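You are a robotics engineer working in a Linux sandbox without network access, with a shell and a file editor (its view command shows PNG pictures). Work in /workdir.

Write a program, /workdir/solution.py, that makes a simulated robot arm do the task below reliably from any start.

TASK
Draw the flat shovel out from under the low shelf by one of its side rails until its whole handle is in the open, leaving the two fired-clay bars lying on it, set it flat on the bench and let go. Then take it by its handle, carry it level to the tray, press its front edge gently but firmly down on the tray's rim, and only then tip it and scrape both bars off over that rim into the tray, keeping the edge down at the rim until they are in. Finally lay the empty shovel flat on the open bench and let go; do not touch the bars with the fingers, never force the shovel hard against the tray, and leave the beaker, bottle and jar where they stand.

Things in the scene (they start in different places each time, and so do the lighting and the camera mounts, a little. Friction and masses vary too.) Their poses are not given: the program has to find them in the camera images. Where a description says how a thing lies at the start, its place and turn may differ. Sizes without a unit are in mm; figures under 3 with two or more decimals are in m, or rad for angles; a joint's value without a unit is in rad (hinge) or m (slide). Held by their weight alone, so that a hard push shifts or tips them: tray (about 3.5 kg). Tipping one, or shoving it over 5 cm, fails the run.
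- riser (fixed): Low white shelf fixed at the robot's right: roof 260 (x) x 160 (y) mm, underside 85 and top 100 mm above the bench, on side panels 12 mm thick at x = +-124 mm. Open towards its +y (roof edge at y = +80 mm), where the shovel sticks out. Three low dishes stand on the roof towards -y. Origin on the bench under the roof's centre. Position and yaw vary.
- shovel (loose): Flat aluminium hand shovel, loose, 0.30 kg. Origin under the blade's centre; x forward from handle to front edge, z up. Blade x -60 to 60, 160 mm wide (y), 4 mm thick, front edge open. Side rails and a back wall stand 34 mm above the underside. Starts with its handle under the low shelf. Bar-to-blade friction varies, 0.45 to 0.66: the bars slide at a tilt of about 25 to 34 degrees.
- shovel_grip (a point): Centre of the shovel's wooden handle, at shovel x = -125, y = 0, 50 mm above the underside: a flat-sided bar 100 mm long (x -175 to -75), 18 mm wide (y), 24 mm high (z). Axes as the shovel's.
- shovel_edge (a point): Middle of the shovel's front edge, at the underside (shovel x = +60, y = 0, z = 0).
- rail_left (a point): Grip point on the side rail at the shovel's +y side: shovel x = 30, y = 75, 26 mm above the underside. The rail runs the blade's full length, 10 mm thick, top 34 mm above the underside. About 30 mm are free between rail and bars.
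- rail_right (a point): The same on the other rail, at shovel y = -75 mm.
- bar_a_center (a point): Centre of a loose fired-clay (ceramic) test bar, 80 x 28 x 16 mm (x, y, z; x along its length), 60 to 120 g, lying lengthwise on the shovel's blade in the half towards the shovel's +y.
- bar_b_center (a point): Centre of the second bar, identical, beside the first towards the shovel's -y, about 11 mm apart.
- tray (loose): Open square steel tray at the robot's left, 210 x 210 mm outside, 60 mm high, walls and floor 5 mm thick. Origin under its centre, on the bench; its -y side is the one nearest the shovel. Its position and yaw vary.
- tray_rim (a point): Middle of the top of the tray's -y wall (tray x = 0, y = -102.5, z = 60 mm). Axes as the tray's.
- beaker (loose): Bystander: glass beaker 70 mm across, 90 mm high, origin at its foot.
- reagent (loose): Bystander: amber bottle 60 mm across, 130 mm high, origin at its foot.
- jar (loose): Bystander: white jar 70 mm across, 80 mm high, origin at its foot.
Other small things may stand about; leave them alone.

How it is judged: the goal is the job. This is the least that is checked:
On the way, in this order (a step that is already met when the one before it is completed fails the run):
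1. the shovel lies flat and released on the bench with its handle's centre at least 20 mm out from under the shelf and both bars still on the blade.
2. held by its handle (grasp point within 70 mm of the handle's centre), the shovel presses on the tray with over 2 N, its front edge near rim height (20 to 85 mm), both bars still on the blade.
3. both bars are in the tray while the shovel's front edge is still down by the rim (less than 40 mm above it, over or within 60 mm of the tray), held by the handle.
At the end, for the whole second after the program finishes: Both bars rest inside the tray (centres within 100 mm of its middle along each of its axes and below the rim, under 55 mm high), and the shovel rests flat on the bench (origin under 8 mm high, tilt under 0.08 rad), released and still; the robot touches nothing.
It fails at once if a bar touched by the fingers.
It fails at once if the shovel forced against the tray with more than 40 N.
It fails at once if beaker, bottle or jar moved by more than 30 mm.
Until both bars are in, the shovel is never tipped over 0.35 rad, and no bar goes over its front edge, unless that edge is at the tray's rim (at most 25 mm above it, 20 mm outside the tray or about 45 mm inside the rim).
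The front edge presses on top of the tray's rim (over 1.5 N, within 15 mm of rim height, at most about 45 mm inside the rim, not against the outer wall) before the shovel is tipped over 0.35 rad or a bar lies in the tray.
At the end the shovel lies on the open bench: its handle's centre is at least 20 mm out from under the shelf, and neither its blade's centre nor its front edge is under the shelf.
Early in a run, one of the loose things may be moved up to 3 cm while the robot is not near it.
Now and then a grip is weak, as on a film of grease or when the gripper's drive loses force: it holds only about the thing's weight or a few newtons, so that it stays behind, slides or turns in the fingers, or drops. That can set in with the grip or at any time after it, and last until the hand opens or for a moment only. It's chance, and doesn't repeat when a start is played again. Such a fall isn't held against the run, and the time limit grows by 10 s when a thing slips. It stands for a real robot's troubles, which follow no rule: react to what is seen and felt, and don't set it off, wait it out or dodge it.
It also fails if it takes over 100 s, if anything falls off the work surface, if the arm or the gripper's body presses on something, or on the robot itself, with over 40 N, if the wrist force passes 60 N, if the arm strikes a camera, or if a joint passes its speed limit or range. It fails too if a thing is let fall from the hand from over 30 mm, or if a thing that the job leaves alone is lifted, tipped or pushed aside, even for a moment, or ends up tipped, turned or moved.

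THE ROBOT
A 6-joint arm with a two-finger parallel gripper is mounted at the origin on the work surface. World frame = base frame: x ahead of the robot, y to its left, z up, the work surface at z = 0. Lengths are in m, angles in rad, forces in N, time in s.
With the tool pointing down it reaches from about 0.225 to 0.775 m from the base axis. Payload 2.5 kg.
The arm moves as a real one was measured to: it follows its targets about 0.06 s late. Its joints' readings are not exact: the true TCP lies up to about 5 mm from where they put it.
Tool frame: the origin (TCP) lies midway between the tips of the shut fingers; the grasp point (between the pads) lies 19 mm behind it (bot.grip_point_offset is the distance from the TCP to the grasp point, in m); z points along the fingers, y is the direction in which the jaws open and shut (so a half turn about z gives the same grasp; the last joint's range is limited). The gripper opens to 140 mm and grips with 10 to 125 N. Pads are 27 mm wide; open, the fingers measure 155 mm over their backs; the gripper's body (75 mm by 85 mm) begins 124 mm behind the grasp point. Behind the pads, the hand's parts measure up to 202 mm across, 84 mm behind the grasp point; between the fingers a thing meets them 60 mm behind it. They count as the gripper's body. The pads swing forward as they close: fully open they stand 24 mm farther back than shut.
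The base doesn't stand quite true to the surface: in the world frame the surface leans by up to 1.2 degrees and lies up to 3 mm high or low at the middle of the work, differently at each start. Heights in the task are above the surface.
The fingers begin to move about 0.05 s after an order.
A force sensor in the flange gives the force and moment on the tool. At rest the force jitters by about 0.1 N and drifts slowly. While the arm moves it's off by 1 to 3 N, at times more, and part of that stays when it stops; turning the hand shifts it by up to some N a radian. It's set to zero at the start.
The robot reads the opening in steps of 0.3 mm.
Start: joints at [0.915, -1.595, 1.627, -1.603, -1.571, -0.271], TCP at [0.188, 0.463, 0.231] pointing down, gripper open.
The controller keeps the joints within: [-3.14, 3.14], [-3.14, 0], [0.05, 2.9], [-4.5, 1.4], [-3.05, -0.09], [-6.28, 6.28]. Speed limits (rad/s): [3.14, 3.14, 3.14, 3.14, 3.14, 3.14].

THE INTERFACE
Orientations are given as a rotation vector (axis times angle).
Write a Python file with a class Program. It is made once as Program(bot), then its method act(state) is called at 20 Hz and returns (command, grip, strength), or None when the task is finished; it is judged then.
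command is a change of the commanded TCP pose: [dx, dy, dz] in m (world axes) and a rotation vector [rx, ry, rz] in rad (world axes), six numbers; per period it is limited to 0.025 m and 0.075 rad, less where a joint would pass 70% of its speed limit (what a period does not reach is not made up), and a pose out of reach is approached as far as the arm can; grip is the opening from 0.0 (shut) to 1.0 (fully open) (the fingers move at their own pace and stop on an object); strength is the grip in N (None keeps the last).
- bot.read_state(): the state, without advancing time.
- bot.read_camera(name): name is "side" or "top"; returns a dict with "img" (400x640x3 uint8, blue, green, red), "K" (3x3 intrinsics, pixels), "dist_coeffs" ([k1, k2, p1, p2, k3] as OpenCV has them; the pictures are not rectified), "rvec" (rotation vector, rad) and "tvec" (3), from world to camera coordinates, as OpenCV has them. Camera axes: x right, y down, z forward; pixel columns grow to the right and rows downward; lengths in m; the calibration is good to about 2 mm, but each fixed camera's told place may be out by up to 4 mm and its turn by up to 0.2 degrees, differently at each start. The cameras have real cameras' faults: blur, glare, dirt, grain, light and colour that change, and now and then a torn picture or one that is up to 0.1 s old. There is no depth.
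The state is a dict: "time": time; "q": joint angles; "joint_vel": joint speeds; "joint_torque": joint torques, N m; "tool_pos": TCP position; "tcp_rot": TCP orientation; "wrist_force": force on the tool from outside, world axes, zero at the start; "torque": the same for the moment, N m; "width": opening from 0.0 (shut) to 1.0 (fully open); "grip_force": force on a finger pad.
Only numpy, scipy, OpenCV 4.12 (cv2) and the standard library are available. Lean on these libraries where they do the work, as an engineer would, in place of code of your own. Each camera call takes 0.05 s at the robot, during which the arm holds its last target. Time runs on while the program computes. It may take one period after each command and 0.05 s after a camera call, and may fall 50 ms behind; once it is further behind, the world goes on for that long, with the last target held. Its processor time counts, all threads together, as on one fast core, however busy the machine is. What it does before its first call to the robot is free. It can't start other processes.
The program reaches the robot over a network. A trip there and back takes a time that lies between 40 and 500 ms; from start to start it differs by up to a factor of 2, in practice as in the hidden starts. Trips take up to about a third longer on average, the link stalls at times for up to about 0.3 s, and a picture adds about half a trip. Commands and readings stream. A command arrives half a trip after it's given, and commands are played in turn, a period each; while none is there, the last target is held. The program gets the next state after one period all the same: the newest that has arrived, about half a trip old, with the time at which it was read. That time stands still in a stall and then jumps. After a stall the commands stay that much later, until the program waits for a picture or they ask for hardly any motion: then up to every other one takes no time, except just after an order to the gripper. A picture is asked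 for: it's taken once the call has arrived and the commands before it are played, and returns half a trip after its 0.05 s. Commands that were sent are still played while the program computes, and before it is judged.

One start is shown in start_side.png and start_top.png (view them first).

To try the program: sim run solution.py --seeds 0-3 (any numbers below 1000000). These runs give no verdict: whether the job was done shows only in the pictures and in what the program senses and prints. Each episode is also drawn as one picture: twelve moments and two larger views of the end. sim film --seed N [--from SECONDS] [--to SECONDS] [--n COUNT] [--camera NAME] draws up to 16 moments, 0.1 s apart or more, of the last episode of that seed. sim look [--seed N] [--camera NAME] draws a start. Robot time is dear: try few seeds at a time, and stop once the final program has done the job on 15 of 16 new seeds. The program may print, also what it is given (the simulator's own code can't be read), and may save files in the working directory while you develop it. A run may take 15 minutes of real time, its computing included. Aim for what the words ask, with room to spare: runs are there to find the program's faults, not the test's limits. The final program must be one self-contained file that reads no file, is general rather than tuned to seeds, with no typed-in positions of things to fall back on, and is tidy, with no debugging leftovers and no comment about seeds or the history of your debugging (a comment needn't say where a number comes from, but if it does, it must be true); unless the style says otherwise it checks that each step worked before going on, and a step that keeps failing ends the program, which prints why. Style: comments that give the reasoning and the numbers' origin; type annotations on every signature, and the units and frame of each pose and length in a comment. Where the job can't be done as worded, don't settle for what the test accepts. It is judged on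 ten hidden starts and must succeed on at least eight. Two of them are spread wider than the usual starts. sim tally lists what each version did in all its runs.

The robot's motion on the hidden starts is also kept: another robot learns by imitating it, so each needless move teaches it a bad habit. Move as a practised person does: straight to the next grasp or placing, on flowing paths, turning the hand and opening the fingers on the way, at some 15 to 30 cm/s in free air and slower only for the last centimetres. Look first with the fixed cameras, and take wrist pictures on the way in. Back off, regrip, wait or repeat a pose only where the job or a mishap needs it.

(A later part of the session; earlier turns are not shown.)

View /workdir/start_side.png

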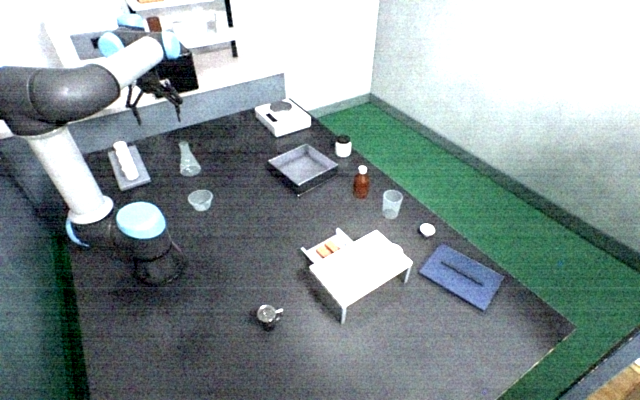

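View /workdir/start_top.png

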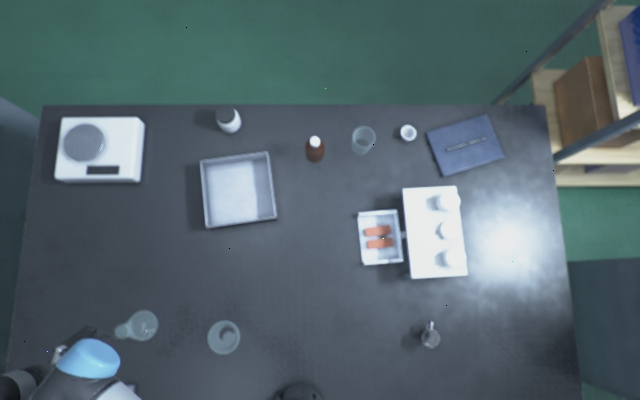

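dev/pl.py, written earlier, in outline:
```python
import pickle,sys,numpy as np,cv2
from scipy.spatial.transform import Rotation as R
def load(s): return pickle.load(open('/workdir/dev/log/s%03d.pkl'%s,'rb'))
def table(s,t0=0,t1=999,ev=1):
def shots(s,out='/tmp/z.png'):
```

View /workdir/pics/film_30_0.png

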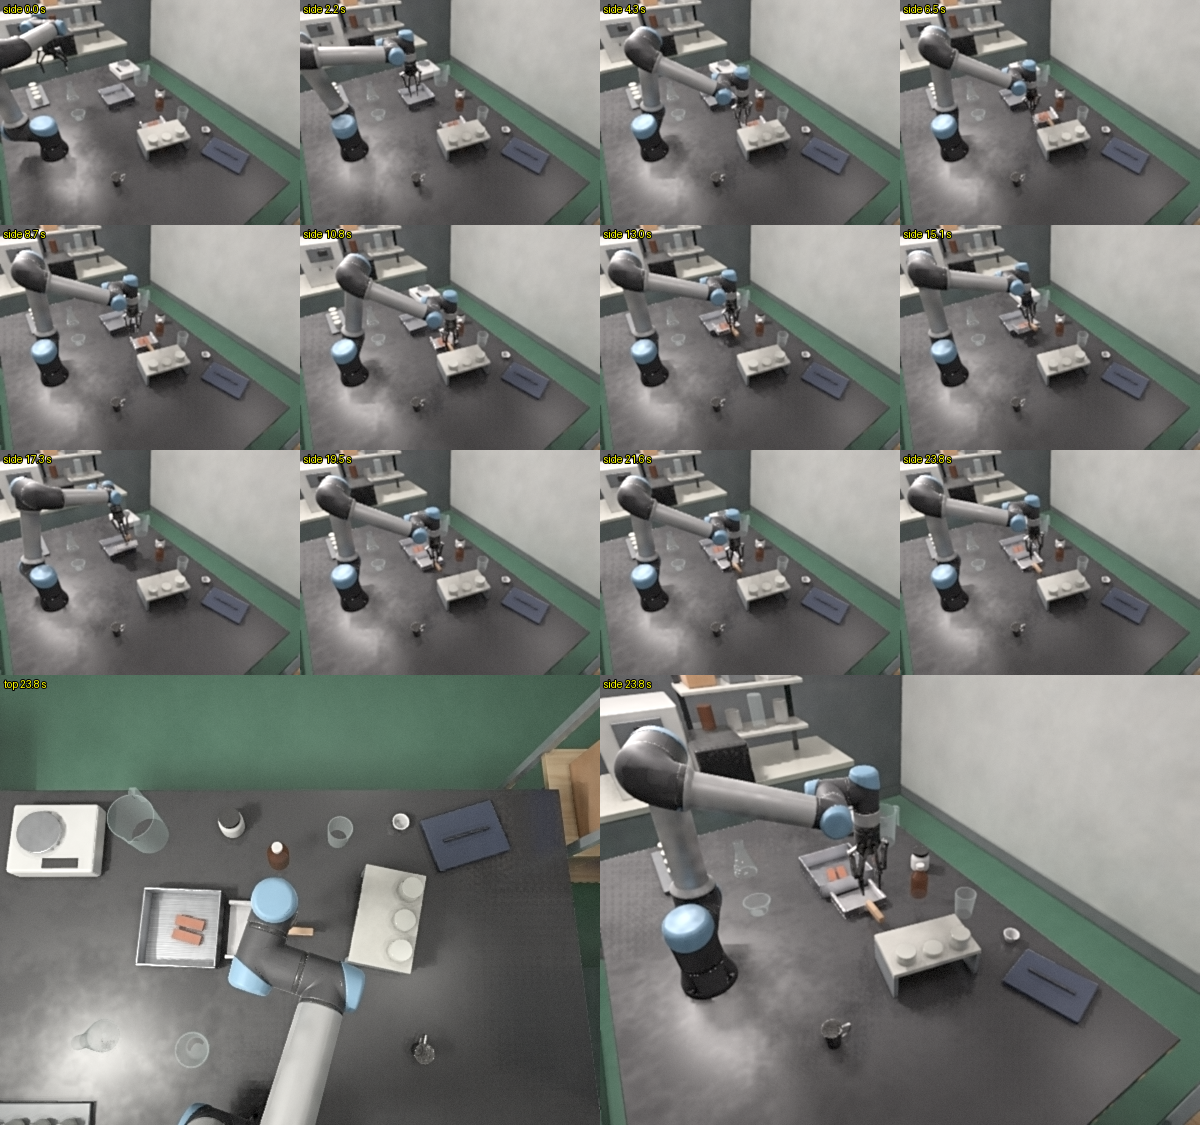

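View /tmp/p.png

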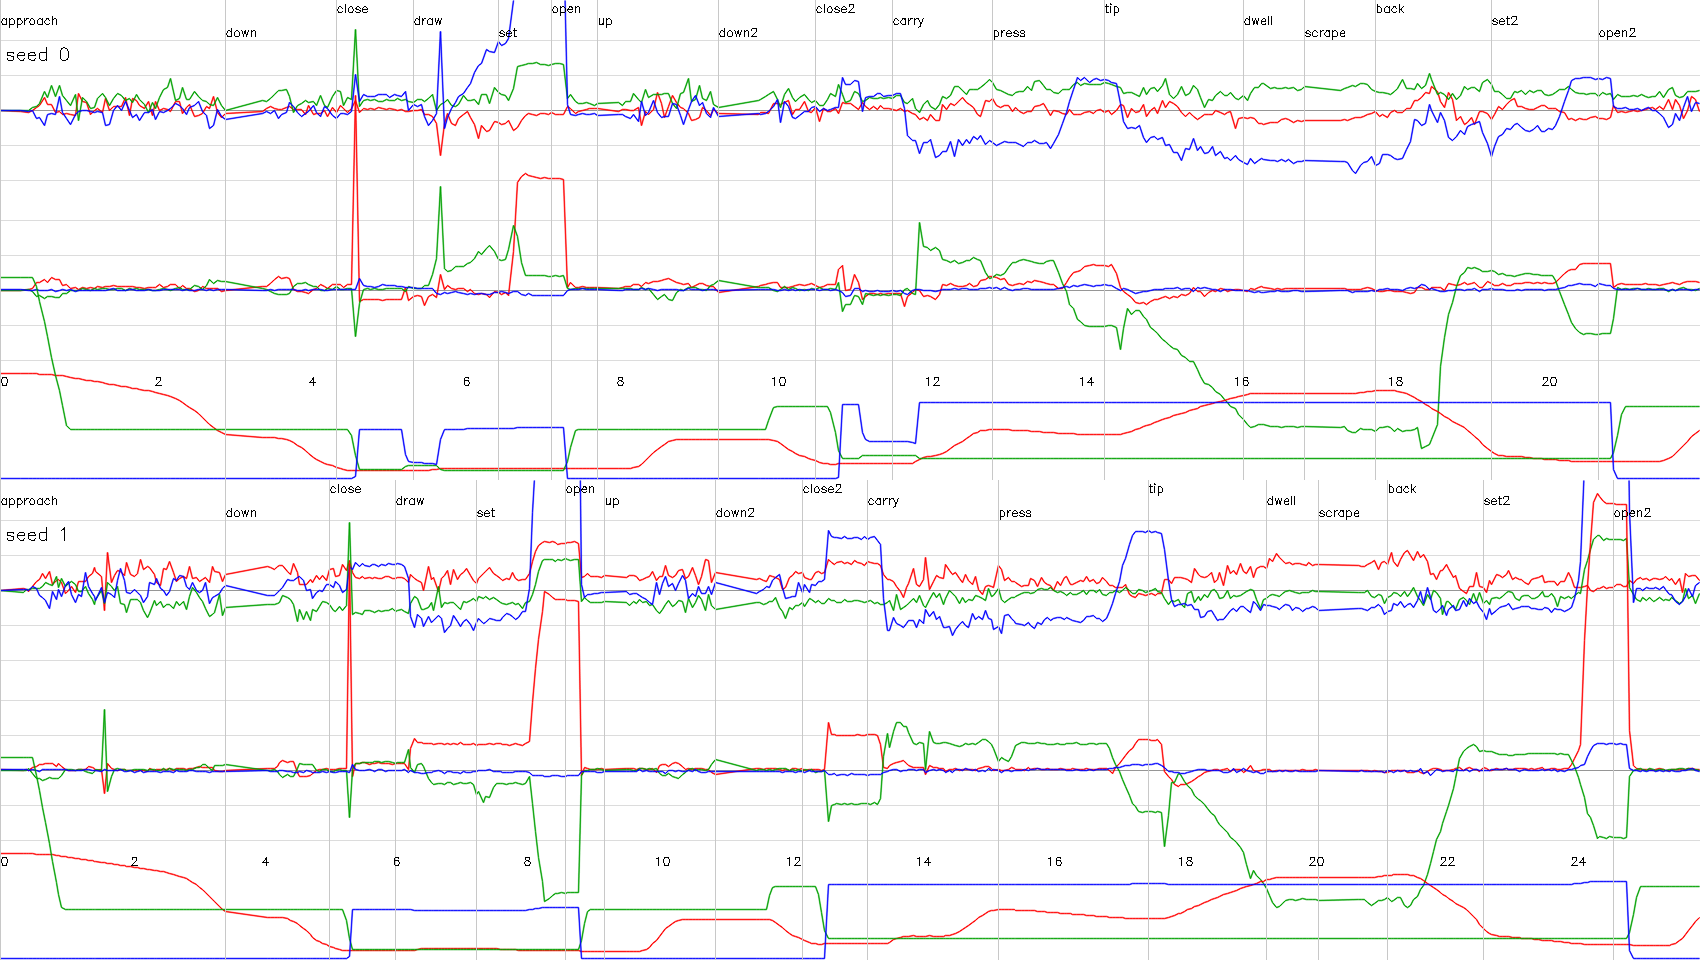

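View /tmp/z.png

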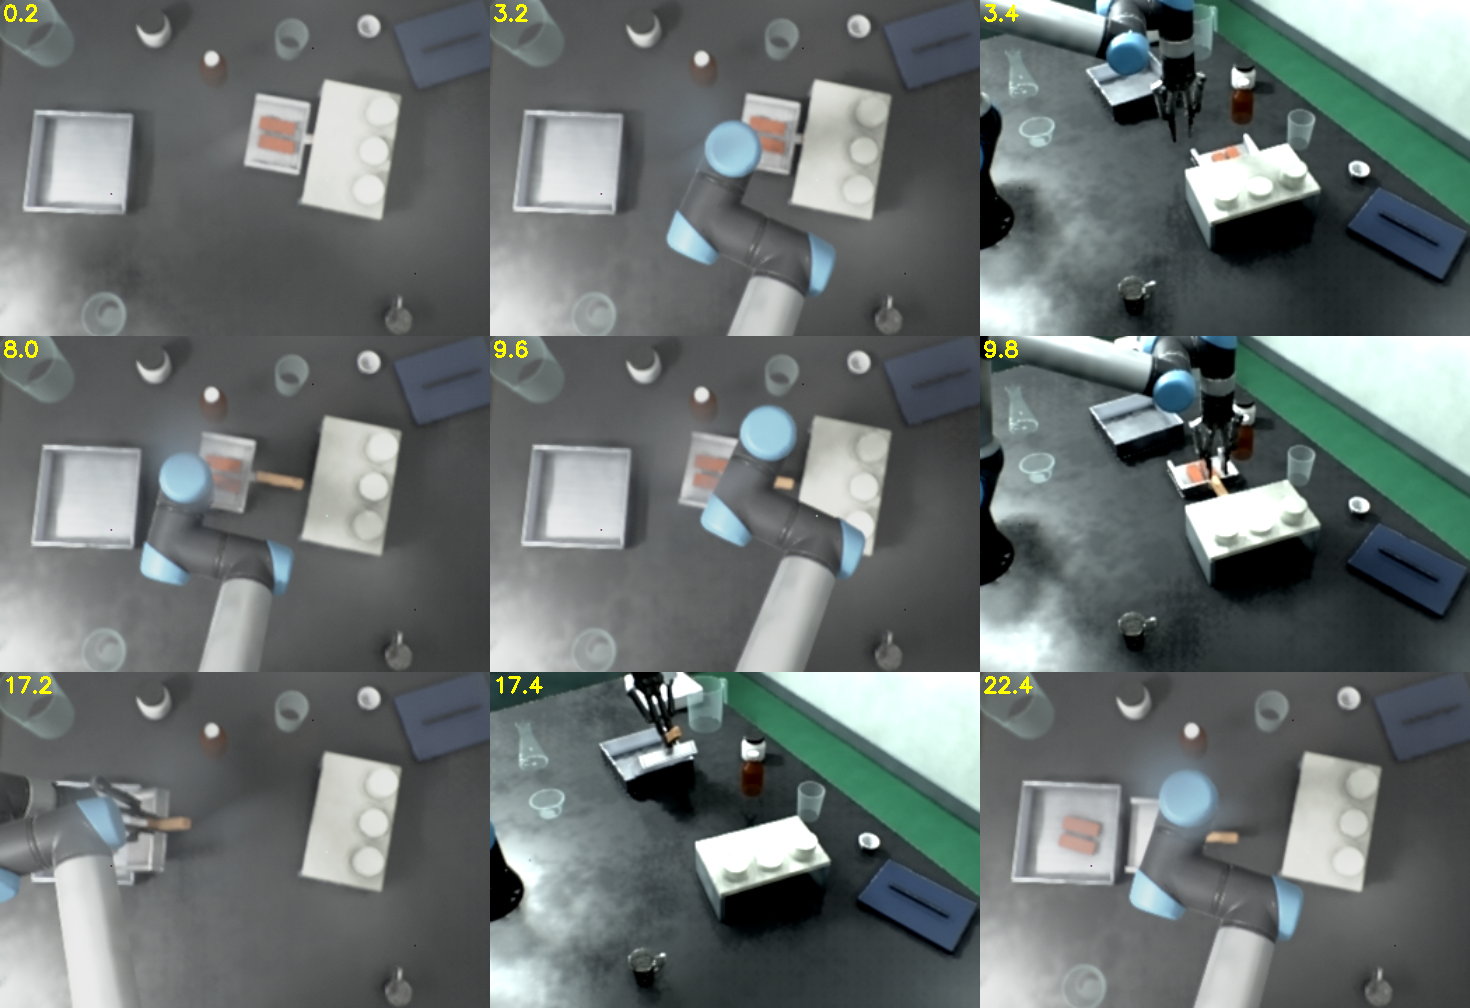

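```bash
cd /workdir/dev; python3 -c "
from pl import *
table(0,4.1,7.6);print();table(0,10.3,21.2)"
```

```bash
cd /workdir/dev; python3 -c "
from pl import *
table(1,7.5,8.9);print();table(1,16.4,25)"; cd ..; sim film --seed 1 --from 18 --to 24 --n 12 --camera side
```

```text
 4.11 down     cz  25.4 z  40.8 p-0.00 w 34.0/ 34 g   0 F  -0.5   0.7  -0.3 M  0.03  0.04  0.00
 4.17 down     cz  22.4 z  35.7 p-0.00 w 34.0/ 34 g   0 F  -0.5   2.1  -0.9 M  0.08 -0.00  0.01
 4.22 down     cz  19.4 z  32.5 p-0.00 w 34.0/ 34 g   0 F  -0.1   0.7   0.5 M  0.05 -0.00 -0.01
 4.26 down     cz  16.9 z  30.1 p-0.00 w 34.0/ 34 g   0 F  -0.9   0.4   0.3 M  0.02  0.03 -0.01
 4.32 down     cz  16.0 z  26.7 p-0.00 w 34.0/ 34 g   0 F   0.4   2.0  -0.7 M  0.07  0.01  0.00
 4.37 close    cz  16.0 z  23.7 p-0.00 w 34.0/  0 g   0 F  -0.3   2.8  -1.2 M  0.09  0.04  0.00
 4.42 close    cz  16.0 z  20.8 p-0.00 w 34.0/  0 g   0 F   0.6   2.6  -0.5 M  0.07  0.01  0.00
 4.46 close    cz  16.0 z  18.5 p-0.00 w 34.0/  0 g   0 F   0.2   0.7  -0.5 M  0.03  0.01  0.00
 4.52 close    cz  16.0 z  16.4 p-0.00 w 34.0/  0 g   0 F  -0.3   1.8  -0.6 M  0.08  0.02  0.00
 4.56 close    cz  16.0 z  15.9 p-0.00 w 29.9/  0 g   0 F   0.3   1.5  -0.2 M  0.08  0.03  0.00
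 4.62 close    cz  16.0 z  15.9 p-0.00 w 15.9/  0 g   3 F   1.3  11.5   5.0 M  2.77 -0.67  0.00
 4.67 close    cz  16.0 z  16.2 p 0.00 w  6.0/  0 g  80 F  -0.3   0.6   1.2 M -0.16 -0.19  0.16
 4.72 close    cz  16.0 z  16.2 p 0.00 w  6.0/  0 g  80 F   0.2   1.3   2.2 M -0.14  0.00  0.06
 4.77 close    cz  16.0 z  16.2 p 0.00 w  6.0/  0 g  80 F   0.0   1.4   1.9 M -0.13  0.02  0.06
 4.82 close    cz  16.0 z  16.2 p 0.00 w  6.0/  0 g  80 F   0.2   1.3   2.0 M -0.14  0.01  0.06
 4.86 close    cz  16.0 z  16.2 p 0.00 w  6.0/  0 g  80 F   0.1   1.5   1.9 M -0.13  0.02  0.04
 4.92 close    cz  16.0 z  16.2 p 0.00 w  6.0/  0 g  80 F   0.4   1.2   2.2 M -0.14  0.01  0.05
 4.97 close    cz  16.0 z  16.2 p 0.00 w  6.0/  0 g  80 F   0.2   1.2   2.2 M -0.14  0.01  0.07
 5.02 close    cz  16.0 z  16.2 p 0.00 w  6.0/  0 g  80 F   0.0   1.5   2.2 M -0.14  0.02  0.06
 5.06 close    cz  16.0 z  16.2 p 0.00 w  6.0/  0 g  80 F   0.2   1.3   1.8 M -0.14  0.02  0.06
 5.12 close    cz  16.0 z  16.2 p 0.00 w  6.0/  0 g  80 F   0.1   1.4   2.2 M -0.13  0.02  0.06
 5.16 close    cz  16.0 z  16.2 p 0.00 w  6.0/  0 g  80 F  -0.0   1.6   2.0 M -0.13  0.02  0.05
 5.21 close    cz  16.0 z  16.2 p 0.00 w  6.0/  0 g  80 F   0.1   1.4   1.9 M -0.14  0.02  0.05
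 5.27 close    cz  16.0 z  16.2 p 0.00 w  8.2/  0 g  39 F  -0.2   1.5   2.7 M  0.04 -0.02  0.04
 5.31 close    cz  16.0 z  16.1 p 0.00 w  8.8/  0 g  27 F  -0.3   1.3  -0.1 M -0.15  0.05  0.03
 5.37 draw     cz  16.9 z  16.1 p 0.00 w  8.8/  0 g  25 F  -0.0   1.1   0.8 M -0.10  0.02  0.03
 5.42 draw     cz  19.2 z  16.1 p 0.00 w  8.8/  0 g  25 F  -0.0   1.4   0.5 M -0.08  0.02  0.03
 5.47 draw     cz  20.4 z  16.1 p 0.00 w  8.8/  0 g  25 F   0.0   1.5   0.8 M -0.09  0.02  0.03
 5.52 draw     cz  20.9 z  16.1 p 0.00 w  8.8/  0 g  25 F  -0.6   1.2  -0.9 M -0.22  0.07  0.03
 5.57 draw     cz  21.0 z  16.5 p-0.00 w  8.8/  0 g  25 F  -0.7   1.6  -2.2 M -0.10  0.06  0.02
 5.62 draw     cz  21.0 z  18.0 p-0.00 w  8.8/  0 g  24 F  -0.9   2.2  -1.5 M -0.06  0.22  0.03
 5.67 draw     cz  21.0 z  19.6 p 0.00 w  8.8/  0 g  23 F  -2.0  -0.1  -0.6 M -0.10  0.45 -0.05
 5.72 draw     cz  21.0 z  20.6 p 0.00 w  6.0/  0 g  65 F  -6.4   0.8  11.2 M  0.22  1.48 -0.07
 5.77 draw     cz  21.0 z  20.9 p 0.00 w  5.5/  0 g  81 F  -1.9   1.1  -2.6 M  0.01  0.31 -0.04
 5.81 draw     cz  21.0 z  20.9 p 0.00 w  5.5/  0 g  81 F  -0.5   1.5  -1.1 M  0.07  0.26 -0.05
 5.87 draw     cz  21.0 z  20.9 p 0.00 w  5.5/  0 g  81 F  -2.0   0.6   0.3 M  0.02  0.28 -0.04
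 5.92 draw     cz  21.0 z  21.0 p 0.00 w  5.5/  0 g  81 F  -2.2   0.5   1.0 M  0.01  0.34 -0.02
 5.96 draw     cz  21.0 z  21.1 p 0.00 w  5.5/  0 g  82 F  -1.2   0.7   1.9 M  0.02  0.34 -0.04
 6.02 draw     cz  21.0 z  21.1 p 0.00 w  5.5/  0 g  82 F  -0.6   2.0   2.4 M  0.03  0.34 -0.05
 6.07 draw     cz  21.0 z  21.2 p 0.00 w  5.5/  0 g  82 F  -0.2   1.3   3.2 M -0.01  0.37 -0.06
 6.11 draw     cz  21.0 z  21.3 p 0.00 w  5.5/  0 g  82 F  -1.0   1.4   3.8 M  0.00  0.39 -0.05
 6.17 draw     cz  21.0 z  21.4 p 0.00 w  5.5/  0 g  82 F  -2.1   1.5   5.3 M -0.05  0.44 -0.06
 6.22 draw     cz  21.0 z  21.5 p 0.00 w  5.5/  0 g  82 F  -4.1   0.8   6.3 M -0.07  0.55 -0.06
 6.25 draw     cz  21.0 z  21.5 p 0.00 w  5.5/  0 g  82 F  -2.2   2.2   6.6 M -0.06  0.51 -0.05
 6.32 draw     cz  21.0 z  21.6 p 0.00 w  5.5/  0 g  82 F  -3.0   2.2   8.6 M -0.06  0.60 -0.06
 6.36 draw     cz  21.0 z  21.7 p 0.00 w  5.5/  0 g  82 F  -2.9   0.9   8.3 M -0.10  0.64 -0.06
 6.42 draw     cz  21.0 z  21.7 p 0.00 w  5.5/  0 g  82 F  -1.7   3.2   8.2 M -0.02  0.54 -0.03
 6.47 set      cz  20.8 z  21.8 p 0.00 w  5.5/  0 g  82 F  -1.8   2.4   9.7 M -0.04  0.44 -0.03
 6.52 set      cz  20.5 z  21.9 p 0.00 w  5.5/  0 g  82 F  -2.0   2.2   9.3 M -0.06  0.42 -0.02
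 6.57 set      cz  20.3 z  21.9 p 0.00 w  5.5/  0 g  82 F  -2.0   2.1   9.6 M -0.03  0.44 -0.03
 6.61 set      cz  20.0 z  21.9 p 0.00 w  5.5/  0 g  82 F  -1.5   1.4  10.2 M -0.08  0.57 -0.04
 6.67 set      cz  20.0 z  21.9 p 0.00 w  5.5/  0 g  83 F  -2.9   3.0  15.8 M  0.55  0.93 -0.01
 6.72 set      cz  20.0 z  21.8 p 0.00 w  5.5/  0 g  84 F  -2.5   6.3  21.9 M  1.53  0.76 -0.02
 6.77 set      cz  20.0 z  21.8 p 0.00 w  5.5/  0 g  84 F  -1.5   6.3  24.5 M  1.62  0.39 -0.06
 6.82 set      cz  20.0 z  21.8 p 0.00 w  5.5/  0 g  84 F  -0.7   6.5  26.5 M  1.67  0.21 -0.07
 6.87 set      cz  20.0 z  21.8 p 0.00 w  5.5/  0 g  84 F  -0.6   6.7  26.0 M  1.63  0.21 -0.06
 6.92 set      cz  20.0 z  21.8 p 0.00 w  5.5/  0 g  84 F  -0.7   6.7  25.7 M  1.62  0.21 -0.08
 6.97 set      cz  20.0 z  21.8 p 0.00 w  5.5/  0 g  84 F  -0.7   6.8  25.6 M  1.60  0.20 -0.07
 7.02 set      cz  20.0 z  21.8 p 0.00 w  5.5/  0 g  84 F  -0.5   6.6  25.5 M  1.60  0.21 -0.08
 7.07 set      cz  20.0 z  21.8 p 0.00 w  5.5/  0 g  84 F  -0.6   6.4  25.6 M  1.60  0.20 -0.08
 7.12 set      cz  20.0 z  21.8 p 0.00 w  5.5/  0 g  84 F  -0.6   6.4  25.6 M  1.59  0.20 -0.08
 7.16 open     cz  20.0 z  21.8 p 0.00 w  5.5/ 34 g  84 F  -0.4   6.5  25.7 M  1.59  0.19 -0.07
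 7.21 open     cz  20.0 z  21.8 p 0.00 w  5.5/ 34 g  84 F  -0.7   6.7  25.6 M  1.59  0.21 -0.08
 7.26 open     cz  20.0 z  21.8 p 0.00 w  5.5/ 34 g  84 F  -0.7   6.7  25.6 M  1.60  0.20 -0.08
 7.32 open     cz  20.0 z  21.8 p 0.00 w  5.5/ 34 g  84 F  -0.6   6.5  25.5 M  1.58  0.21 -0.07
 7.37 open     cz  20.0 z  21.4 p 0.00 w 11.5/ 34 g   0 F   0.5   1.6   0.8 M  0.04  0.02 -0.01
 7.41 open     cz  20.0 z  20.6 p 0.00 w 21.6/ 34 g   0 F   0.2   2.2  -0.6 M  0.10  0.01  0.00
 7.47 open     cz  20.0 z  20.2 p 0.00 w 33.2/ 34 g   0 F  -0.5   1.2  -0.8 M  0.04  0.03  0.01
 7.52 open     cz  20.0 z  20.1 p-0.00 w 34.0/ 34 g   0 F  -0.2   1.0  -0.6 M  0.04  0.02  0.01
 7.57 open     cz  20.0 z  20.0 p-0.00 w 34.0/ 34 g   0 F  -0.1   1.0  -0.4 M  0.05  0.02  0.01

10.33 down2    cz  39.9 z  53.6 p-0.00 w 49.9/ 50 g   0 F   0.1   1.2  -1.2 M  0.06  0.02 -0.01
10.38 down2    cz  37.1 z  50.5 p-0.00 w 49.9/ 50 g   0 F   0.1   1.8  -0.7 M  0.08 -0.00  0.00
10.44 down2    cz  34.2 z  46.7 p-0.00 w 49.9/ 50 g   0 F   1.2   2.3  -0.1 M  0.07  0.01 -0.01
10.49 down2    cz  32.1 z  43.9 p-0.00 w 49.9/ 50 g   0 F  -0.2   1.6  -0.3 M  0.08 -0.00  0.01
10.54 down2    cz  31.2 z  41.1 p-0.00 w 49.9/ 50 g   0 F  -0.3   1.1   0.4 M  0.09  0.02  0.00
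10.59 close2   cz  31.2 z  38.3 p-0.00 w 49.9/  0 g   0 F   0.4   1.3   0.6 M  0.07  0.01  0.01
10.64 close2   cz  31.2 z  35.6 p-0.00 w 49.9/  0 g   0 F  -1.6   0.6  -0.2 M  0.04  0.04 -0.00
10.69 close2   cz  31.2 z  33.2 p-0.00 w 49.9/  0 g   0 F   0.2   0.7   0.2 M  0.06  0.01  0.00
10.74 close2   cz  31.2 z  31.6 p-0.00 w 49.9/  0 g   0 F  -0.2   1.6  -0.1 M  0.08  0.00  0.00
10.78 close2   cz  31.2 z  31.1 p-0.00 w 46.0/  0 g   0 F  -0.3   2.3   0.1 M  0.09  0.02 -0.00
10.84 close2   cz  31.2 z  31.1 p-0.00 w 31.8/  0 g   0 F   0.2   2.0   0.4 M  0.09  0.01  0.00
10.89 close2   cz  31.2 z  31.1 p-0.00 w 19.5/  0 g   0 F  -0.4   3.6   0.3 M  0.30  0.11 -0.01
10.94 close2   cz  31.2 z  31.6 p 0.00 w 14.0/  0 g 122 F   1.0   2.1   4.6 M  0.35 -0.31 -0.04
10.98 close2   cz  31.2 z  31.6 p 0.00 w 14.0/  0 g 122 F   0.9   1.0   3.7 M -0.00 -0.20 -0.09
11.04 close2   cz  31.2 z  31.6 p 0.00 w 14.0/  0 g 122 F   0.9   1.4   3.7 M  0.01 -0.20 -0.08
11.09 close2   cz  31.2 z  31.6 p 0.00 w 14.0/  0 g 122 F   0.5   2.6   4.2 M  0.22 -0.07  0.02
11.14 close2   cz  31.2 z  31.6 p 0.00 w 14.0/  0 g 122 F   0.1   2.4   4.1 M  0.11 -0.10  0.02
11.19 close2   cz  31.2 z  31.6 p 0.00 w 15.6/  0 g  76 F   1.1   1.2  -0.3 M -0.14 -0.20 -0.02
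11.23 close2   cz  31.2 z  31.5 p 0.00 w 15.9/  0 g  64 F   0.5   1.4   1.8 M -0.09 -0.06 -0.01
11.29 close2   cz  31.2 z  31.5 p 0.00 w 15.9/  0 g  61 F   0.1   1.8   2.0 M -0.05 -0.07 -0.02
11.34 close2   cz  31.2 z  31.5 p 0.00 w 15.9/  0 g  61 F   0.4   1.7   2.0 M -0.06 -0.07 -0.02
11.39 close2   cz  31.2 z  31.5 p 0.00 w 15.9/  0 g  61 F   0.1   1.7   2.4 M -0.06 -0.06 -0.00
11.43 close2   cz  31.2 z  31.5 p 0.00 w 15.9/  0 g  61 F   0.6   1.8   2.3 M -0.05 -0.07 -0.03
11.47 close2   cz  31.2 z  31.5 p 0.00 w 15.9/  0 g  61 F   0.2   1.7   2.0 M -0.06 -0.07 -0.03
11.54 close2   cz  31.2 z  31.5 p 0.00 w 15.9/  0 g  61 F   0.2   1.7   2.1 M -0.04 -0.07 -0.01
11.58 carry    cz  32.1 z  31.5 p 0.00 w 15.9/  0 g  61 F   0.1   1.6   2.1 M -0.05 -0.07 -0.00
11.64 carry    cz  34.6 z  31.5 p 0.00 w 15.9/  0 g  61 F  -0.0   2.0   2.4 M -0.05 -0.07 -0.02
11.69 carry    cz  38.9 z  31.5 p 0.00 w 15.9/  0 g  61 F   0.2   2.0   2.3 M -0.05 -0.08 -0.01
11.74 carry    cz  43.6 z  31.5 p 0.00 w 15.9/  0 g  61 F  -0.2   1.0   0.2 M -0.24  0.01 -0.06
11.78 carry    cz  46.7 z  31.7 p-0.00 w 15.9/  0 g  60 F  -0.1   1.0  -3.7 M -0.09  0.03 -0.06
11.84 carry    cz  48.6 z  33.3 p-0.00 w 15.9/  0 g  59 F  -0.5   1.7  -4.3 M -0.03 -0.05 -0.01
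11.89 carry    cz  49.2 z  36.6 p-0.00 w 15.9/  0 g  58 F  -0.6   0.3  -4.3 M  0.00 -0.07  0.00
11.93 carry    cz  50.3 z  40.2 p-0.00 w 13.7/  0 g 125 F  -1.4  -0.4  -6.2 M -0.00  0.96  0.01
11.99 carry    cz  53.4 z  44.7 p 0.00 w 13.7/  0 g 125 F  -1.1   0.8  -4.7 M -0.09  0.62 -0.01
12.04 carry    cz  58.0 z  47.3 p 0.00 w 13.7/  0 g 125 F  -1.5   1.3  -4.6 M -0.08  0.61 -0.01
12.08 carry    cz  63.2 z  48.4 p 0.00 w 13.7/  0 g 125 F  -0.6   0.6  -4.2 M -0.09  0.57 -0.01
12.14 carry    cz  68.7 z  49.6 p 0.00 w 13.7/  0 g 125 F  -1.5   0.0  -6.7 M -0.13  0.61 -0.02
12.19 carry    cz  74.1 z  51.6 p-0.00 w 13.7/  0 g 125 F  -1.5   0.8  -6.5 M -0.06  0.56 -0.01
12.24 carry    cz  79.6 z  55.3 p-0.00 w 13.7/  0 g 125 F   0.8   2.0  -5.9 M  0.07  0.44  0.01
12.28 carry    cz  85.1 z  59.3 p-0.00 w 13.7/  0 g 125 F   0.1   1.7  -6.0 M  0.07  0.42  0.01
12.34 carry    cz  90.5 z  65.7 p-0.00 w 13.7/  0 g 125 F   0.9   2.1  -4.5 M  0.09  0.40  0.01
12.39 carry    cz  95.9 z  71.2 p-0.00 w 13.7/  0 g 125 F   0.6   3.4  -6.7 M  0.07  0.42  0.02
12.44 carry    cz 100.5 z  76.7 p 0.00 w 13.7/  0 g 125 F   1.2   3.4  -4.2 M  0.05  0.38  0.00
12.49 carry    cz 104.1 z  82.2 p 0.00 w 13.7/  0 g 125 F   1.9   2.7  -5.1 M  0.05  0.40  0.02
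12.54 carry    cz 106.4 z  87.6 p 0.00 w 13.7/  0 g 125 F   1.0   2.2  -4.2 M  0.07  0.41  0.02
12.59 carry    cz 107.2 z  93.0 p 0.00 w 13.7/  0 g 125 F   0.8   2.9  -4.8 M  0.09  0.43  0.01
12.64 carry    cz 107.2 z  98.0 p 0.00 w 13.7/  0 g 125 F   0.4   2.9  -3.7 M  0.05  0.46  0.01
12.69 carry    cz 107.2 z 102.1 p 0.00 w 13.7/  0 g 125 F  -0.6   2.9  -4.3 M  0.07  0.43  0.00
12.73 carry    cz 107.2 z 104.6 p 0.00 w 13.7/  0 g 125 F  -0.9   3.3  -3.6 M  0.13  0.42  0.02
12.79 carry    cz 107.2 z 106.6 p 0.00 w 13.7/  0 g 125 F   1.3   3.7  -4.9 M  0.14  0.25  0.02
12.84 carry    cz 107.2 z 107.0 p 0.00 w 13.7/  0 g 125 F   1.2   4.3  -4.4 M  0.20  0.17  0.03
12.88 press    cz 106.9 z 107.0 p 0.00 w 13.7/  0 g 125 F   1.7   4.0  -4.7 M  0.19  0.18  0.02
12.93 press    cz 106.6 z 106.9 p-0.00 w 13.7/  0 g 125 F   0.7   2.9  -5.1 M  0.18  0.22  0.03
12.98 press    cz 106.3 z 106.9 p-0.00 w 13.7/  0 g 125 F   0.4   2.7  -4.7 M  0.15  0.21  0.01
13.04 press    cz 105.9 z 106.9 p-0.00 w 13.7/  0 g 125 F   0.6   2.5  -4.5 M  0.16  0.23  0.03
13.09 press    cz 105.3 z 106.7 p 0.00 w 13.7/  0 g 125 F   0.7   2.2  -4.7 M  0.08  0.32  0.00
13.14 press    cz 104.7 z 106.4 p 0.00 w 13.7/  0 g 125 F  -0.2   2.0  -4.6 M  0.07  0.40 -0.00
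13.18 press    cz 104.1 z 106.1 p 0.00 w 13.7/  0 g 125 F   0.4   2.5  -4.6 M  0.08  0.40  0.01
13.24 press    cz 103.5 z 105.7 p 0.00 w 13.7/  0 g 125 F  -0.2   2.6  -4.9 M  0.09  0.42  0.00
13.29 press    cz 102.9 z 105.2 p 0.00 w 13.7/  0 g 125 F  -0.6   2.7  -5.1 M  0.08  0.43  0.02
13.34 press    cz 102.3 z 104.6 p 0.00 w 13.7/  0 g 125 F  -0.2   3.4  -4.6 M  0.12  0.42  0.02
13.39 press    cz 101.7 z 104.0 p 0.00 w 13.7/  0 g 125 F  -0.2   2.8  -4.6 M  0.10  0.41  0.01
13.43 press    cz 101.1 z 103.5 p 0.00 w 13.7/  0 g 125 F   0.6   4.0  -4.4 M  0.13  0.40  0.01
13.49 press    cz 100.5 z 102.8 p 0.00 w 13.7/  0 g 125 F   0.6   4.2  -4.8 M  0.12  0.38  0.00
13.54 press    cz  99.9 z 102.2 p 0.00 w 13.7/  0 g 125 F   0.9   3.6  -4.8 M  0.11  0.38  0.01
13.58 press    cz  99.3 z 101.7 p 0.00 w 13.7/  0 g 125 F   0.2   2.9  -4.7 M  0.09  0.41  0.01
13.64 press    cz  98.7 z 101.0 p 0.00 w 13.7/  0 g 125 F  -0.7   3.0  -5.5 M  0.08  0.42  0.01
13.68 press    cz  98.1 z 100.5 p 0.00 w 13.7/  0 g 125 F  -0.0   2.5  -4.9 M  0.07  0.42  0.01
13.74 press    cz  97.5 z  99.8 p 0.00 w 13.7/  0 g 126 F  -0.3   2.4  -3.5 M  0.02  0.25  0.02
13.79 press    cz  97.0 z  99.3 p-0.00 w 13.7/  0 g 126 F  -0.5   2.9  -2.0 M  0.03  0.10  0.04
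13.84 press    cz  97.0 z  98.9 p-0.00 w 13.7/  0 g 126 F  -0.7   2.9  -0.4 M  0.10 -0.02  0.05
13.89 press    cz  97.0 z  98.4 p-0.00 w 13.7/  0 g 126 F   0.1   3.0   1.3 M  0.17 -0.20  0.04
13.93 press    cz  97.0 z  98.0 p-0.00 w 13.7/  0 g 126 F  -0.6   3.7   2.9 M  0.25 -0.27  0.06
13.99 press    cz  97.0 z  97.4 p-0.00 w 13.7/  0 g 126 F  -0.6   3.9   4.7 M  0.27 -0.42  0.05
14.03 press    cz  97.0 z  97.2 p-0.00 w 13.7/  0 g 127 F  -0.6   3.6   4.3 M  0.28 -0.45  0.07
14.08 press    cz  97.0 z  97.2 p-0.00 w 13.7/  0 g 127 F  -0.3   3.7   4.6 M  0.33 -0.50  0.08
14.14 press    cz  97.0 z  97.2 p-0.00 w 13.7/  0 g 127 F  -0.3   3.6   4.0 M  0.34 -0.51  0.06
14.19 press    cz  97.0 z  97.2 p-0.00 w 13.7/  0 g 127 F  -0.5   3.7   4.4 M  0.36 -0.52  0.06
14.24 press    cz  97.0 z  97.2 p-0.00 w 13.7/  0 g 127 F  -0.1   3.6   4.5 M  0.35 -0.52  0.07
14.29 press    cz  97.0 z  97.2 p-0.00 w 13.7/  0 g 127 F   0.0   3.7   4.2 M  0.35 -0.52  0.06
14.34 tip      cz  97.9 z  97.2 p-0.00 w 13.7/  0 g 127 F  -0.3   3.9   4.3 M  0.35 -0.52  0.07
14.39 tip      cz  99.8 z  97.2 p-0.00 w 13.7/  0 g 127 F  -0.1   3.8   4.2 M  0.34 -0.51  0.07
14.43 tip      cz 102.2 z  97.2 p-0.00 w 13.7/  0 g 127 F  -0.7   3.6   3.9 M  0.36 -0.51  0.07
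14.49 tip      cz 105.4 z  97.3 p-0.00 w 13.7/  0 g 127 F  -0.0   3.3   3.8 M  0.23 -0.54  0.02
14.54 tip      cz 108.6 z  97.7 p-0.00 w 13.7/  0 g 126 F   0.7   3.2   1.0 M  0.04 -0.85 -0.01
14.58 tip      cz 111.8 z  98.7 p 0.00 w 13.7/  0 g 126 F   0.7   2.4  -1.6 M -0.02 -0.55  0.02
14.64 tip      cz 115.0 z 101.0 p 0.02 w 13.7/  0 g 126 F  -1.0   2.5  -2.6 M -0.07 -0.26  0.01
14.69 tip      cz 118.2 z 103.8 p 0.04 w 13.7/  0 g 126 F   0.2   2.5  -2.4 M -0.11 -0.34 -0.02
14.74 tip      cz 121.3 z 107.0 p 0.06 w 13.7/  0 g 126 F  -0.4   2.3  -2.6 M -0.18 -0.29 -0.04
14.79 tip      cz 124.4 z 110.2 p 0.08 w 13.7/  0 g 126 F  -0.2   1.9  -2.3 M -0.19 -0.30 -0.03
14.84 tip      cz 127.5 z 113.4 p 0.10 w 13.7/  0 g 126 F   0.7   3.1  -4.0 M -0.18 -0.37 -0.03
14.88 tip      cz 130.6 z 116.1 p 0.12 w 13.7/  0 g 126 F  -0.9   2.3  -4.6 M -0.20 -0.42 -0.02
14.94 tip      cz 133.6 z 119.7 p 0.15 w 13.7/  0 g 126 F  -0.1   3.0  -3.9 M -0.16 -0.53 -0.00
14.99 tip      cz 136.6 z 122.8 p 0.17 w 13.7/  0 g 126 F   0.3   3.2  -3.8 M -0.13 -0.58  0.01
15.03 tip      cz 139.6 z 125.4 p 0.19 w 13.7/  0 g 126 F  -0.5   2.7  -4.2 M -0.13 -0.62  0.01
15.09 tip      cz 142.5 z 129.0 p 0.21 w 13.7/  0 g 126 F   1.4   3.6  -3.9 M -0.11 -0.70  0.01
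15.13 tip      cz 145.4 z 131.5 p 0.23 w 13.7/  0 g 126 F   0.4   4.6  -5.1 M -0.09 -0.73  0.02
15.18 tip      cz 148.2 z 134.5 p 0.25 w 13.7/  0 g 126 F   1.2   2.2  -4.9 M -0.12 -0.80  0.03
15.24 tip      cz 151.1 z 137.9 p 0.28 w 13.7/  0 g 126 F   0.9   1.7  -6.0 M -0.10 -0.84  0.02
15.29 tip      cz 153.8 z 140.9 p 0.30 w 13.7/  0 g 126 F   0.5   2.2  -6.1 M -0.10 -0.86  0.03
15.34 tip      cz 156.5 z 143.8 p 0.32 w 13.7/  0 g 126 F  -0.4   3.3  -7.2 M -0.06 -0.93  0.01
15.39 tip      cz 159.2 z 146.7 p 0.35 w 13.7/  0 g 126 F  -1.0   2.0  -5.5 M -0.08 -0.97  0.02
15.44 tip      cz 161.9 z 149.5 p 0.37 w 13.7/  0 g 126 F  -0.3   2.4  -5.6 M -0.05 -1.02  0.02
15.49 tip      cz 164.4 z 152.3 p 0.39 w 13.7/  0 g 126 F  -1.0   3.5  -4.1 M  0.04 -1.02 -0.02
15.54 tip      cz 167.0 z 155.1 p 0.41 w 13.7/  0 g 126 F  -1.3   3.0  -5.7 M -0.02 -1.14  0.03
15.59 tip      cz 169.5 z 157.8 p 0.44 w 13.7/  0 g 126 F  -1.1   1.8  -5.2 M -0.02 -1.23  0.02
15.64 tip      cz 171.9 z 160.4 p 0.46 w 13.7/  0 g 126 F  -0.7   0.4  -6.2 M -0.10 -1.33  0.03
15.69 tip      cz 174.3 z 163.0 p 0.48 w 13.7/  0 g 126 F  -0.7   1.5  -6.1 M -0.03 -1.35  0.02
15.74 tip      cz 176.6 z 165.6 p 0.50 w 13.7/  0 g 126 F  -0.6   1.4  -5.2 M -0.00 -1.39  0.01
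15.78 tip      cz 178.9 z 167.7 p 0.52 w 13.7/  0 g 126 F  -0.0   2.0  -6.5 M -0.02 -1.45  0.01
15.84 tip      cz 181.1 z 170.6 p 0.55 w 13.7/  0 g 126 F  -0.3   2.7  -6.0 M  0.02 -1.49 -0.01
15.89 tip      cz 183.3 z 173.0 p 0.57 w 13.7/  0 g 126 F  -0.6   2.1  -6.9 M  0.00 -1.57  0.01
15.94 tip      cz 185.4 z 175.3 p 0.59 w 13.7/  0 g 126 F  -0.4   2.1  -6.8 M -0.02 -1.61  0.00
15.97 tip      cz 186.9 z 176.9 p 0.61 w 13.7/  0 g 126 F  -0.2   2.5  -7.1 M -0.00 -1.67  0.00
16.04 tip      cz 187.7 z 179.9 p 0.64 w 13.7/  0 g 126 F  -2.6   1.7  -6.4 M  0.00 -1.70 -0.01
16.08 tip      cz 188.0 z 181.7 p 0.66 w 13.7/  0 g 126 F  -1.3   1.5  -7.1 M  0.00 -1.77 -0.00
16.14 dwell    cz 188.0 z 184.1 p 0.68 w 13.7/  0 g 126 F  -1.0   2.0  -7.5 M -0.01 -1.86 -0.01
16.19 dwell    cz 188.0 z 185.8 p 0.70 w 13.7/  0 g 126 F  -1.2   1.3  -7.8 M -0.02 -1.91 -0.00
16.24 dwell    cz 188.0 z 186.8 p 0.71 w 13.7/  0 g 126 F  -1.0   2.4  -7.0 M  0.02 -1.96 -0.03
16.28 dwell    cz 188.0 z 187.4 p 0.72 w 13.7/  0 g 126 F  -1.2   3.2  -7.6 M  0.01 -1.94 -0.04
16.34 dwell    cz 188.0 z 187.6 p 0.72 w 13.7/  0 g 126 F  -1.9   3.3  -7.2 M  0.04 -1.92 -0.03
16.38 dwell    cz 188.0 z 187.6 p 0.72 w 13.7/  0 g 126 F  -1.9   3.7  -6.9 M  0.04 -1.92 -0.03
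16.40 dwell    cz 188.0 z 187.7 p 0.72 w 13.7/  0 g 126 F  -2.1   3.8  -7.1 M  0.04 -1.92 -0.03
16.49 dwell    cz 188.0 z 187.7 p 0.72 w 13.7/  0 g 126 F  -1.8   3.1  -7.2 M  0.02 -1.95 -0.02
16.54 dwell    cz 188.0 z 187.8 p 0.72 w 13.7/  0 g 126 F  -1.7   3.2  -7.2 M  0.01 -1.95 -0.02
16.59 dwell    cz 188.0 z 187.8 p 0.72 w 13.7/  0 g 126 F  -1.7   3.1  -7.3 M  0.02 -1.95 -0.01
16.64 dwell    cz 188.0 z 187.8 p 0.72 w 13.7/  0 g 126 F  -1.4   3.1  -7.1 M  0.01 -1.96 -0.02
16.69 dwell    cz 188.0 z 187.8 p 0.72 w 13.7/  0 g 126 F  -1.3   3.2  -7.4 M  0.02 -1.95 -0.03
16.73 dwell    cz 188.0 z 187.8 p 0.72 w 13.7/  0 g 126 F  -1.3   3.1  -7.0 M  0.02 -1.95 -0.02
16.79 dwell    cz 188.0 z 187.8 p 0.72 w 13.7/  0 g 126 F  -1.8   3.2  -7.6 M  0.02 -1.95 -0.01
16.84 dwell    cz 188.0 z 187.8 p 0.72 w 13.7/  0 g 126 F  -1.4   2.8  -7.4 M  0.02 -1.96 -0.01
16.89 dwell    cz 188.0 z 187.8 p 0.72 w 13.7/  0 g 126 F  -1.7   3.0  -7.4 M  0.02 -1.94 -0.02
16.94 scrape   cz 188.5 z 187.8 p 0.72 w 13.7/  0 g 126 F  -1.5   3.4  -7.3 M  0.02 -1.95 -0.02
17.41 scrape   cz 189.2 z 187.8 p 0.72 w 13.7/  0 g 126 F  -1.5   2.7  -7.4 M  0.02 -1.96 -0.01
17.46 scrape   cz 190.1 z 187.8 p 0.72 w 13.7/  0 g 126 F  -1.4   3.1  -7.3 M  0.02 -1.95 -0.01
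17.50 scrape   cz 191.1 z 187.8 p 0.72 w 13.7/  0 g 126 F  -1.5   3.2  -7.5 M  0.01 -2.01 -0.01
17.56 scrape   cz 192.0 z 188.1 p 0.72 w 13.7/  0 g 126 F  -1.3   3.6  -8.6 M  0.01 -2.03 -0.03
17.60 scrape   cz 193.0 z 188.6 p 0.72 w 13.7/  0 g 126 F  -1.1   3.4  -9.0 M  0.01 -2.04 -0.02
17.66 scrape   cz 193.9 z 189.5 p 0.72 w 13.7/  0 g 126 F  -1.1   3.8  -7.9 M  0.01 -1.98 -0.02
17.71 scrape   cz 194.9 z 190.5 p 0.72 w 13.7/  0 g 126 F  -0.9   3.8  -7.4 M  0.02 -2.00 -0.02
17.76 scrape   cz 195.5 z 191.4 p 0.72 w 13.7/  0 g 126 F  -0.6   3.7  -7.4 M  0.03 -2.00 -0.02
17.80 scrape   cz 196.0 z 192.2 p 0.72 w 13.7/  0 g 126 F  -0.5   2.9  -6.6 M  0.02 -2.00 -0.01
17.86 back     cz 195.6 z 193.3 p 0.72 w 13.7/  0 g 126 F  -0.2   2.6  -7.9 M -0.00 -2.02 -0.02
17.91 back     cz 194.5 z 194.3 p 0.72 w 13.7/  0 g 126 F  -0.9   2.4  -7.7 M -0.02 -1.97  0.00
17.95 back     cz 192.7 z 194.9 p 0.72 w 13.7/  0 g 126 F  -0.6   2.4  -6.4 M -0.02 -1.96  0.01
18.01 back     cz 190.1 z 195.5 p 0.72 w 13.7/  0 g 126 F  -1.1   2.3  -6.3 M -0.01 -1.95  0.03
18.06 back     cz 186.8 z 195.4 p 0.72 w 13.7/  0 g 126 F  -0.3   2.2  -6.5 M -0.01 -1.97  0.00
18.11 back     cz 182.8 z 194.5 p 0.71 w 13.7/  0 g 126 F  -0.0   2.6  -6.9 M -0.03 -2.02  0.00
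18.15 back     cz 178.0 z 193.3 p 0.70 w 13.7/  0 g 126 F  -0.4   3.1  -7.0 M -0.03 -1.97  0.00
18.21 back     cz 172.7 z 190.8 p 0.68 w 13.7/  0 g 126 F  -0.3   4.3  -6.9 M -0.02 -2.02 -0.01
18.26 back     cz 167.3 z 187.8 p 0.66 w 13.7/  0 g 126 F   0.2   3.0  -5.6 M -0.04 -2.01  0.02
18.31 back     cz 161.9 z 184.2 p 0.63 w 13.7/  0 g 126 F   0.3   3.0  -4.5 M -0.04 -2.00  0.03
18.36 back     cz 156.5 z 179.8 p 0.59 w 13.7/  0 g 126 F   1.4   3.0  -1.4 M -0.03 -2.00  0.03
18.41 back     cz 151.1 z 174.8 p 0.55 w 13.7/  0 g 126 F   1.4   3.7  -1.5 M  0.03 -1.97  0.03
18.46 back     cz 145.8 z 169.6 p 0.51 w 13.7/  0 g 126 F   1.8   3.1  -2.2 M  0.04 -2.26  0.08
18.51 back     cz 140.4 z 164.2 p 0.46 w 13.7/  0 g 126 F   2.5   3.5  -1.9 M  0.01 -2.24  0.06
18.56 back     cz 135.0 z 158.9 p 0.42 w 13.7/  0 g 126 F   2.4   5.2   0.9 M  0.01 -2.21  0.01
18.59 back     cz 129.6 z 155.4 p 0.39 w 13.7/  0 g 126 F   3.4   4.4  -0.1 M  0.03 -2.14  0.02
18.66 back     cz 124.2 z 148.2 p 0.33 w 13.7/  0 g 126 F   2.6   2.3  -1.8 M  0.03 -1.92 -0.01
18.71 back     cz 119.3 z 142.9 p 0.29 w 13.7/  0 g 126 F   1.2   2.5  -0.4 M  0.03 -1.09 -0.02
18.76 back     cz 114.7 z 137.4 p 0.24 w 13.7/  0 g 126 F   0.4   2.2  -1.6 M -0.00 -0.68 -0.02
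18.81 back     cz 109.4 z 131.9 p 0.20 w 13.7/  0 g 125 F   2.5   1.5  -3.9 M  0.09 -0.36 -0.00
18.86 back     cz 103.3 z 126.4 p 0.16 w 13.7/  0 g 126 F   1.6   2.4  -4.4 M  0.08 -0.18 -0.01
18.91 back     cz  96.3 z 121.3 p 0.12 w 13.7/  0 g 126 F  -1.4   1.5  -3.8 M  0.07  0.05  0.00
18.96 back     cz  88.2 z 116.6 p 0.08 w 13.7/  0 g 126 F  -0.9   2.1  -2.9 M  0.09  0.20  0.00
19.01 back     cz  78.7 z 111.6 p 0.05 w 13.7/  0 g 126 F  -2.1   3.4  -3.5 M  0.11  0.25 -0.00
19.06 back     cz  69.7 z 105.9 p 0.03 w 13.7/  0 g 126 F  -1.8   2.9  -2.4 M  0.09  0.32  0.00
19.11 back     cz  62.3 z  99.3 p 0.02 w 13.7/  0 g 126 F  -1.1   3.3  -2.1 M  0.10  0.30  0.00
19.15 back     cz  56.6 z  93.1 p 0.01 w 13.7/  0 g 126 F  -2.0   3.2  -2.0 M  0.11  0.32  0.01
19.21 back     cz  52.5 z  83.0 p 0.00 w 13.7/  0 g 126 F  -0.2   2.6  -1.7 M  0.04  0.30 -0.02
19.25 back     cz  50.1 z  75.3 p 0.00 w 13.7/  0 g 126 F  -0.2   3.9  -3.2 M  0.04  0.26  0.00
19.31 back     cz  49.2 z  65.5 p-0.00 w 13.7/  0 g 125 F  -0.5   4.4  -4.7 M  0.12  0.27  0.00
19.36 set2     cz  48.8 z  58.9 p-0.00 w 13.7/  0 g 125 F  -1.4   3.6  -6.6 M  0.10  0.27  0.02
19.40 set2     cz  48.5 z  54.7 p-0.00 w 13.7/  0 g 125 F  -0.7   2.7  -5.2 M  0.07  0.26  0.00
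19.46 set2     cz  48.0 z  50.9 p-0.00 w 13.7/  0 g 125 F   0.5   2.7  -3.8 M  0.06  0.23  0.00
19.51 set2     cz  47.3 z  49.3 p-0.00 w 13.7/  0 g 125 F   0.1   2.2  -3.5 M  0.10  0.24  0.01
19.56 set2     cz  46.5 z  48.6 p-0.00 w 13.7/  0 g 125 F   0.7   1.6  -2.7 M  0.06  0.20 -0.00
19.61 set2     cz  45.8 z  48.3 p-0.00 w 13.7/  0 g 125 F   1.4   1.7  -2.8 M  0.07  0.20 -0.01
19.66 set2     cz  45.0 z  47.9 p-0.00 w 13.7/  0 g 125 F   1.6   2.6  -2.1 M  0.10  0.19 -0.01
19.71 set2     cz  44.3 z  47.4 p-0.00 w 13.7/  0 g 125 F   0.5   2.5  -1.9 M  0.09  0.20  0.01
19.75 set2     cz  43.5 z  46.8 p 0.00 w 13.7/  0 g 125 F   0.5   2.7  -2.5 M  0.09  0.22 -0.01
19.81 set2     cz  42.8 z  45.9 p-0.00 w 13.7/  0 g 125 F   0.2   2.3  -3.0 M  0.11  0.24  0.01
19.86 set2     cz  42.0 z  45.1 p-0.00 w 13.7/  0 g 125 F   0.0   2.7  -3.0 M  0.10  0.23  0.01
19.91 set2     cz  41.3 z  44.4 p-0.00 w 13.7/  0 g 125 F   0.1   2.5  -2.7 M  0.10  0.23  0.00
19.96 set2     cz  40.5 z  43.6 p-0.00 w 13.7/  0 g 125 F   0.3   2.8  -2.3 M  0.11  0.22  0.00
20.01 set2     cz  39.8 z  42.9 p-0.00 w 13.7/  0 g 125 F   0.7   2.8  -3.1 M  0.10  0.21  0.00
20.06 set2     cz  39.0 z  42.2 p-0.00 w 13.7/  0 g 125 F   0.7   2.3  -3.0 M  0.10  0.20 -0.00
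20.11 set2     cz  38.3 z  41.4 p-0.00 w 13.7/  0 g 125 F   0.2   2.1  -2.7 M  0.10  0.20  0.00
20.16 set2     cz  37.6 z  40.7 p-0.00 w 13.7/  0 g 125 F   0.3   2.3  -2.8 M  0.09  0.21  0.00
20.20 set2     cz  36.8 z  40.0 p-0.00 w 13.7/  0 g 125 F   0.2   2.5  -2.2 M  0.11  0.13  0.00
20.25 set2     cz  36.8 z  39.4 p-0.00 w 13.7/  0 g 126 F  -0.2   2.9  -0.9 M  0.17 -0.02  0.02
20.31 set2     cz  36.8 z  38.6 p-0.00 w 13.7/  0 g 126 F  -0.3   3.0   1.2 M  0.23 -0.20  0.04
20.36 set2     cz  36.8 z  38.0 p-0.00 w 13.7/  0 g 126 F  -1.4   3.4   2.8 M  0.29 -0.35  0.07
20.41 set2     cz  36.8 z  37.4 p-0.00 w 13.7/  0 g 126 F  -1.2   3.0   4.2 M  0.29 -0.46  0.07
20.45 set2     cz  36.8 z  37.1 p-0.00 w 13.7/  0 g 126 F  -1.5   2.4   4.5 M  0.30 -0.54  0.08
20.51 set2     cz  36.8 z  37.1 p-0.00 w 13.7/  0 g 126 F  -1.2   2.3   4.5 M  0.36 -0.61  0.09
20.56 set2     cz  36.8 z  37.1 p-0.00 w 13.7/  0 g 126 F  -1.3   2.3   4.6 M  0.38 -0.63  0.07
20.60 set2     cz  36.8 z  37.1 p-0.00 w 13.7/  0 g 126 F  -1.4   2.2   4.6 M  0.38 -0.62  0.08
20.65 set2     cz  36.8 z  37.1 p-0.00 w 13.7/  0 g 126 F  -1.1   2.3   4.6 M  0.38 -0.63  0.07
20.71 set2     cz  36.8 z  37.1 p-0.00 w 13.7/  0 g 126 F  -1.0   2.3   4.3 M  0.38 -0.63  0.06
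20.76 open2    cz  36.8 z  37.1 p-0.00 w 13.7/ 50 g 126 F  -1.3   1.9   4.5 M  0.38 -0.63  0.09
20.81 open2    cz  36.8 z  37.1 p-0.00 w 13.7/ 50 g 126 F  -1.2   2.6   4.3 M  0.38 -0.62  0.07
20.86 open2    cz  36.8 z  37.1 p-0.00 w 13.7/ 50 g 126 F  -1.4   2.2   4.7 M  0.38 -0.62  0.07
20.91 open2    cz  36.8 z  37.1 p-0.00 w 13.7/ 50 g 126 F  -1.1   2.3   4.5 M  0.37 -0.63  0.07
20.95 open2    cz  36.8 z  37.1 p-0.00 w 17.8/ 50 g  14 F   0.7   1.5   0.4 M  0.03 -0.41  0.02
21.00 open2    cz  36.8 z  36.9 p-0.00 w 29.6/ 50 g   0 F  -0.3   2.3   0.3 M  0.08  0.04  0.01
21.06 open2    cz  36.8 z  36.8 p-0.00 w 44.4/ 50 g   0 F  -0.3   2.0   0.2 M  0.10  0.00  0.01
21.11 open2    cz  36.8 z  36.8 p-0.00 w 49.9/ 50 g   0 F  -0.3   1.9   0.4 M  0.08  0.02  0.00
21.16 open2    cz  36.8 z  36.8 p-0.00 w 49.9/ 50 g   0 F  -0.2   2.0   0.0 M  0.08  0.01  0.00
```

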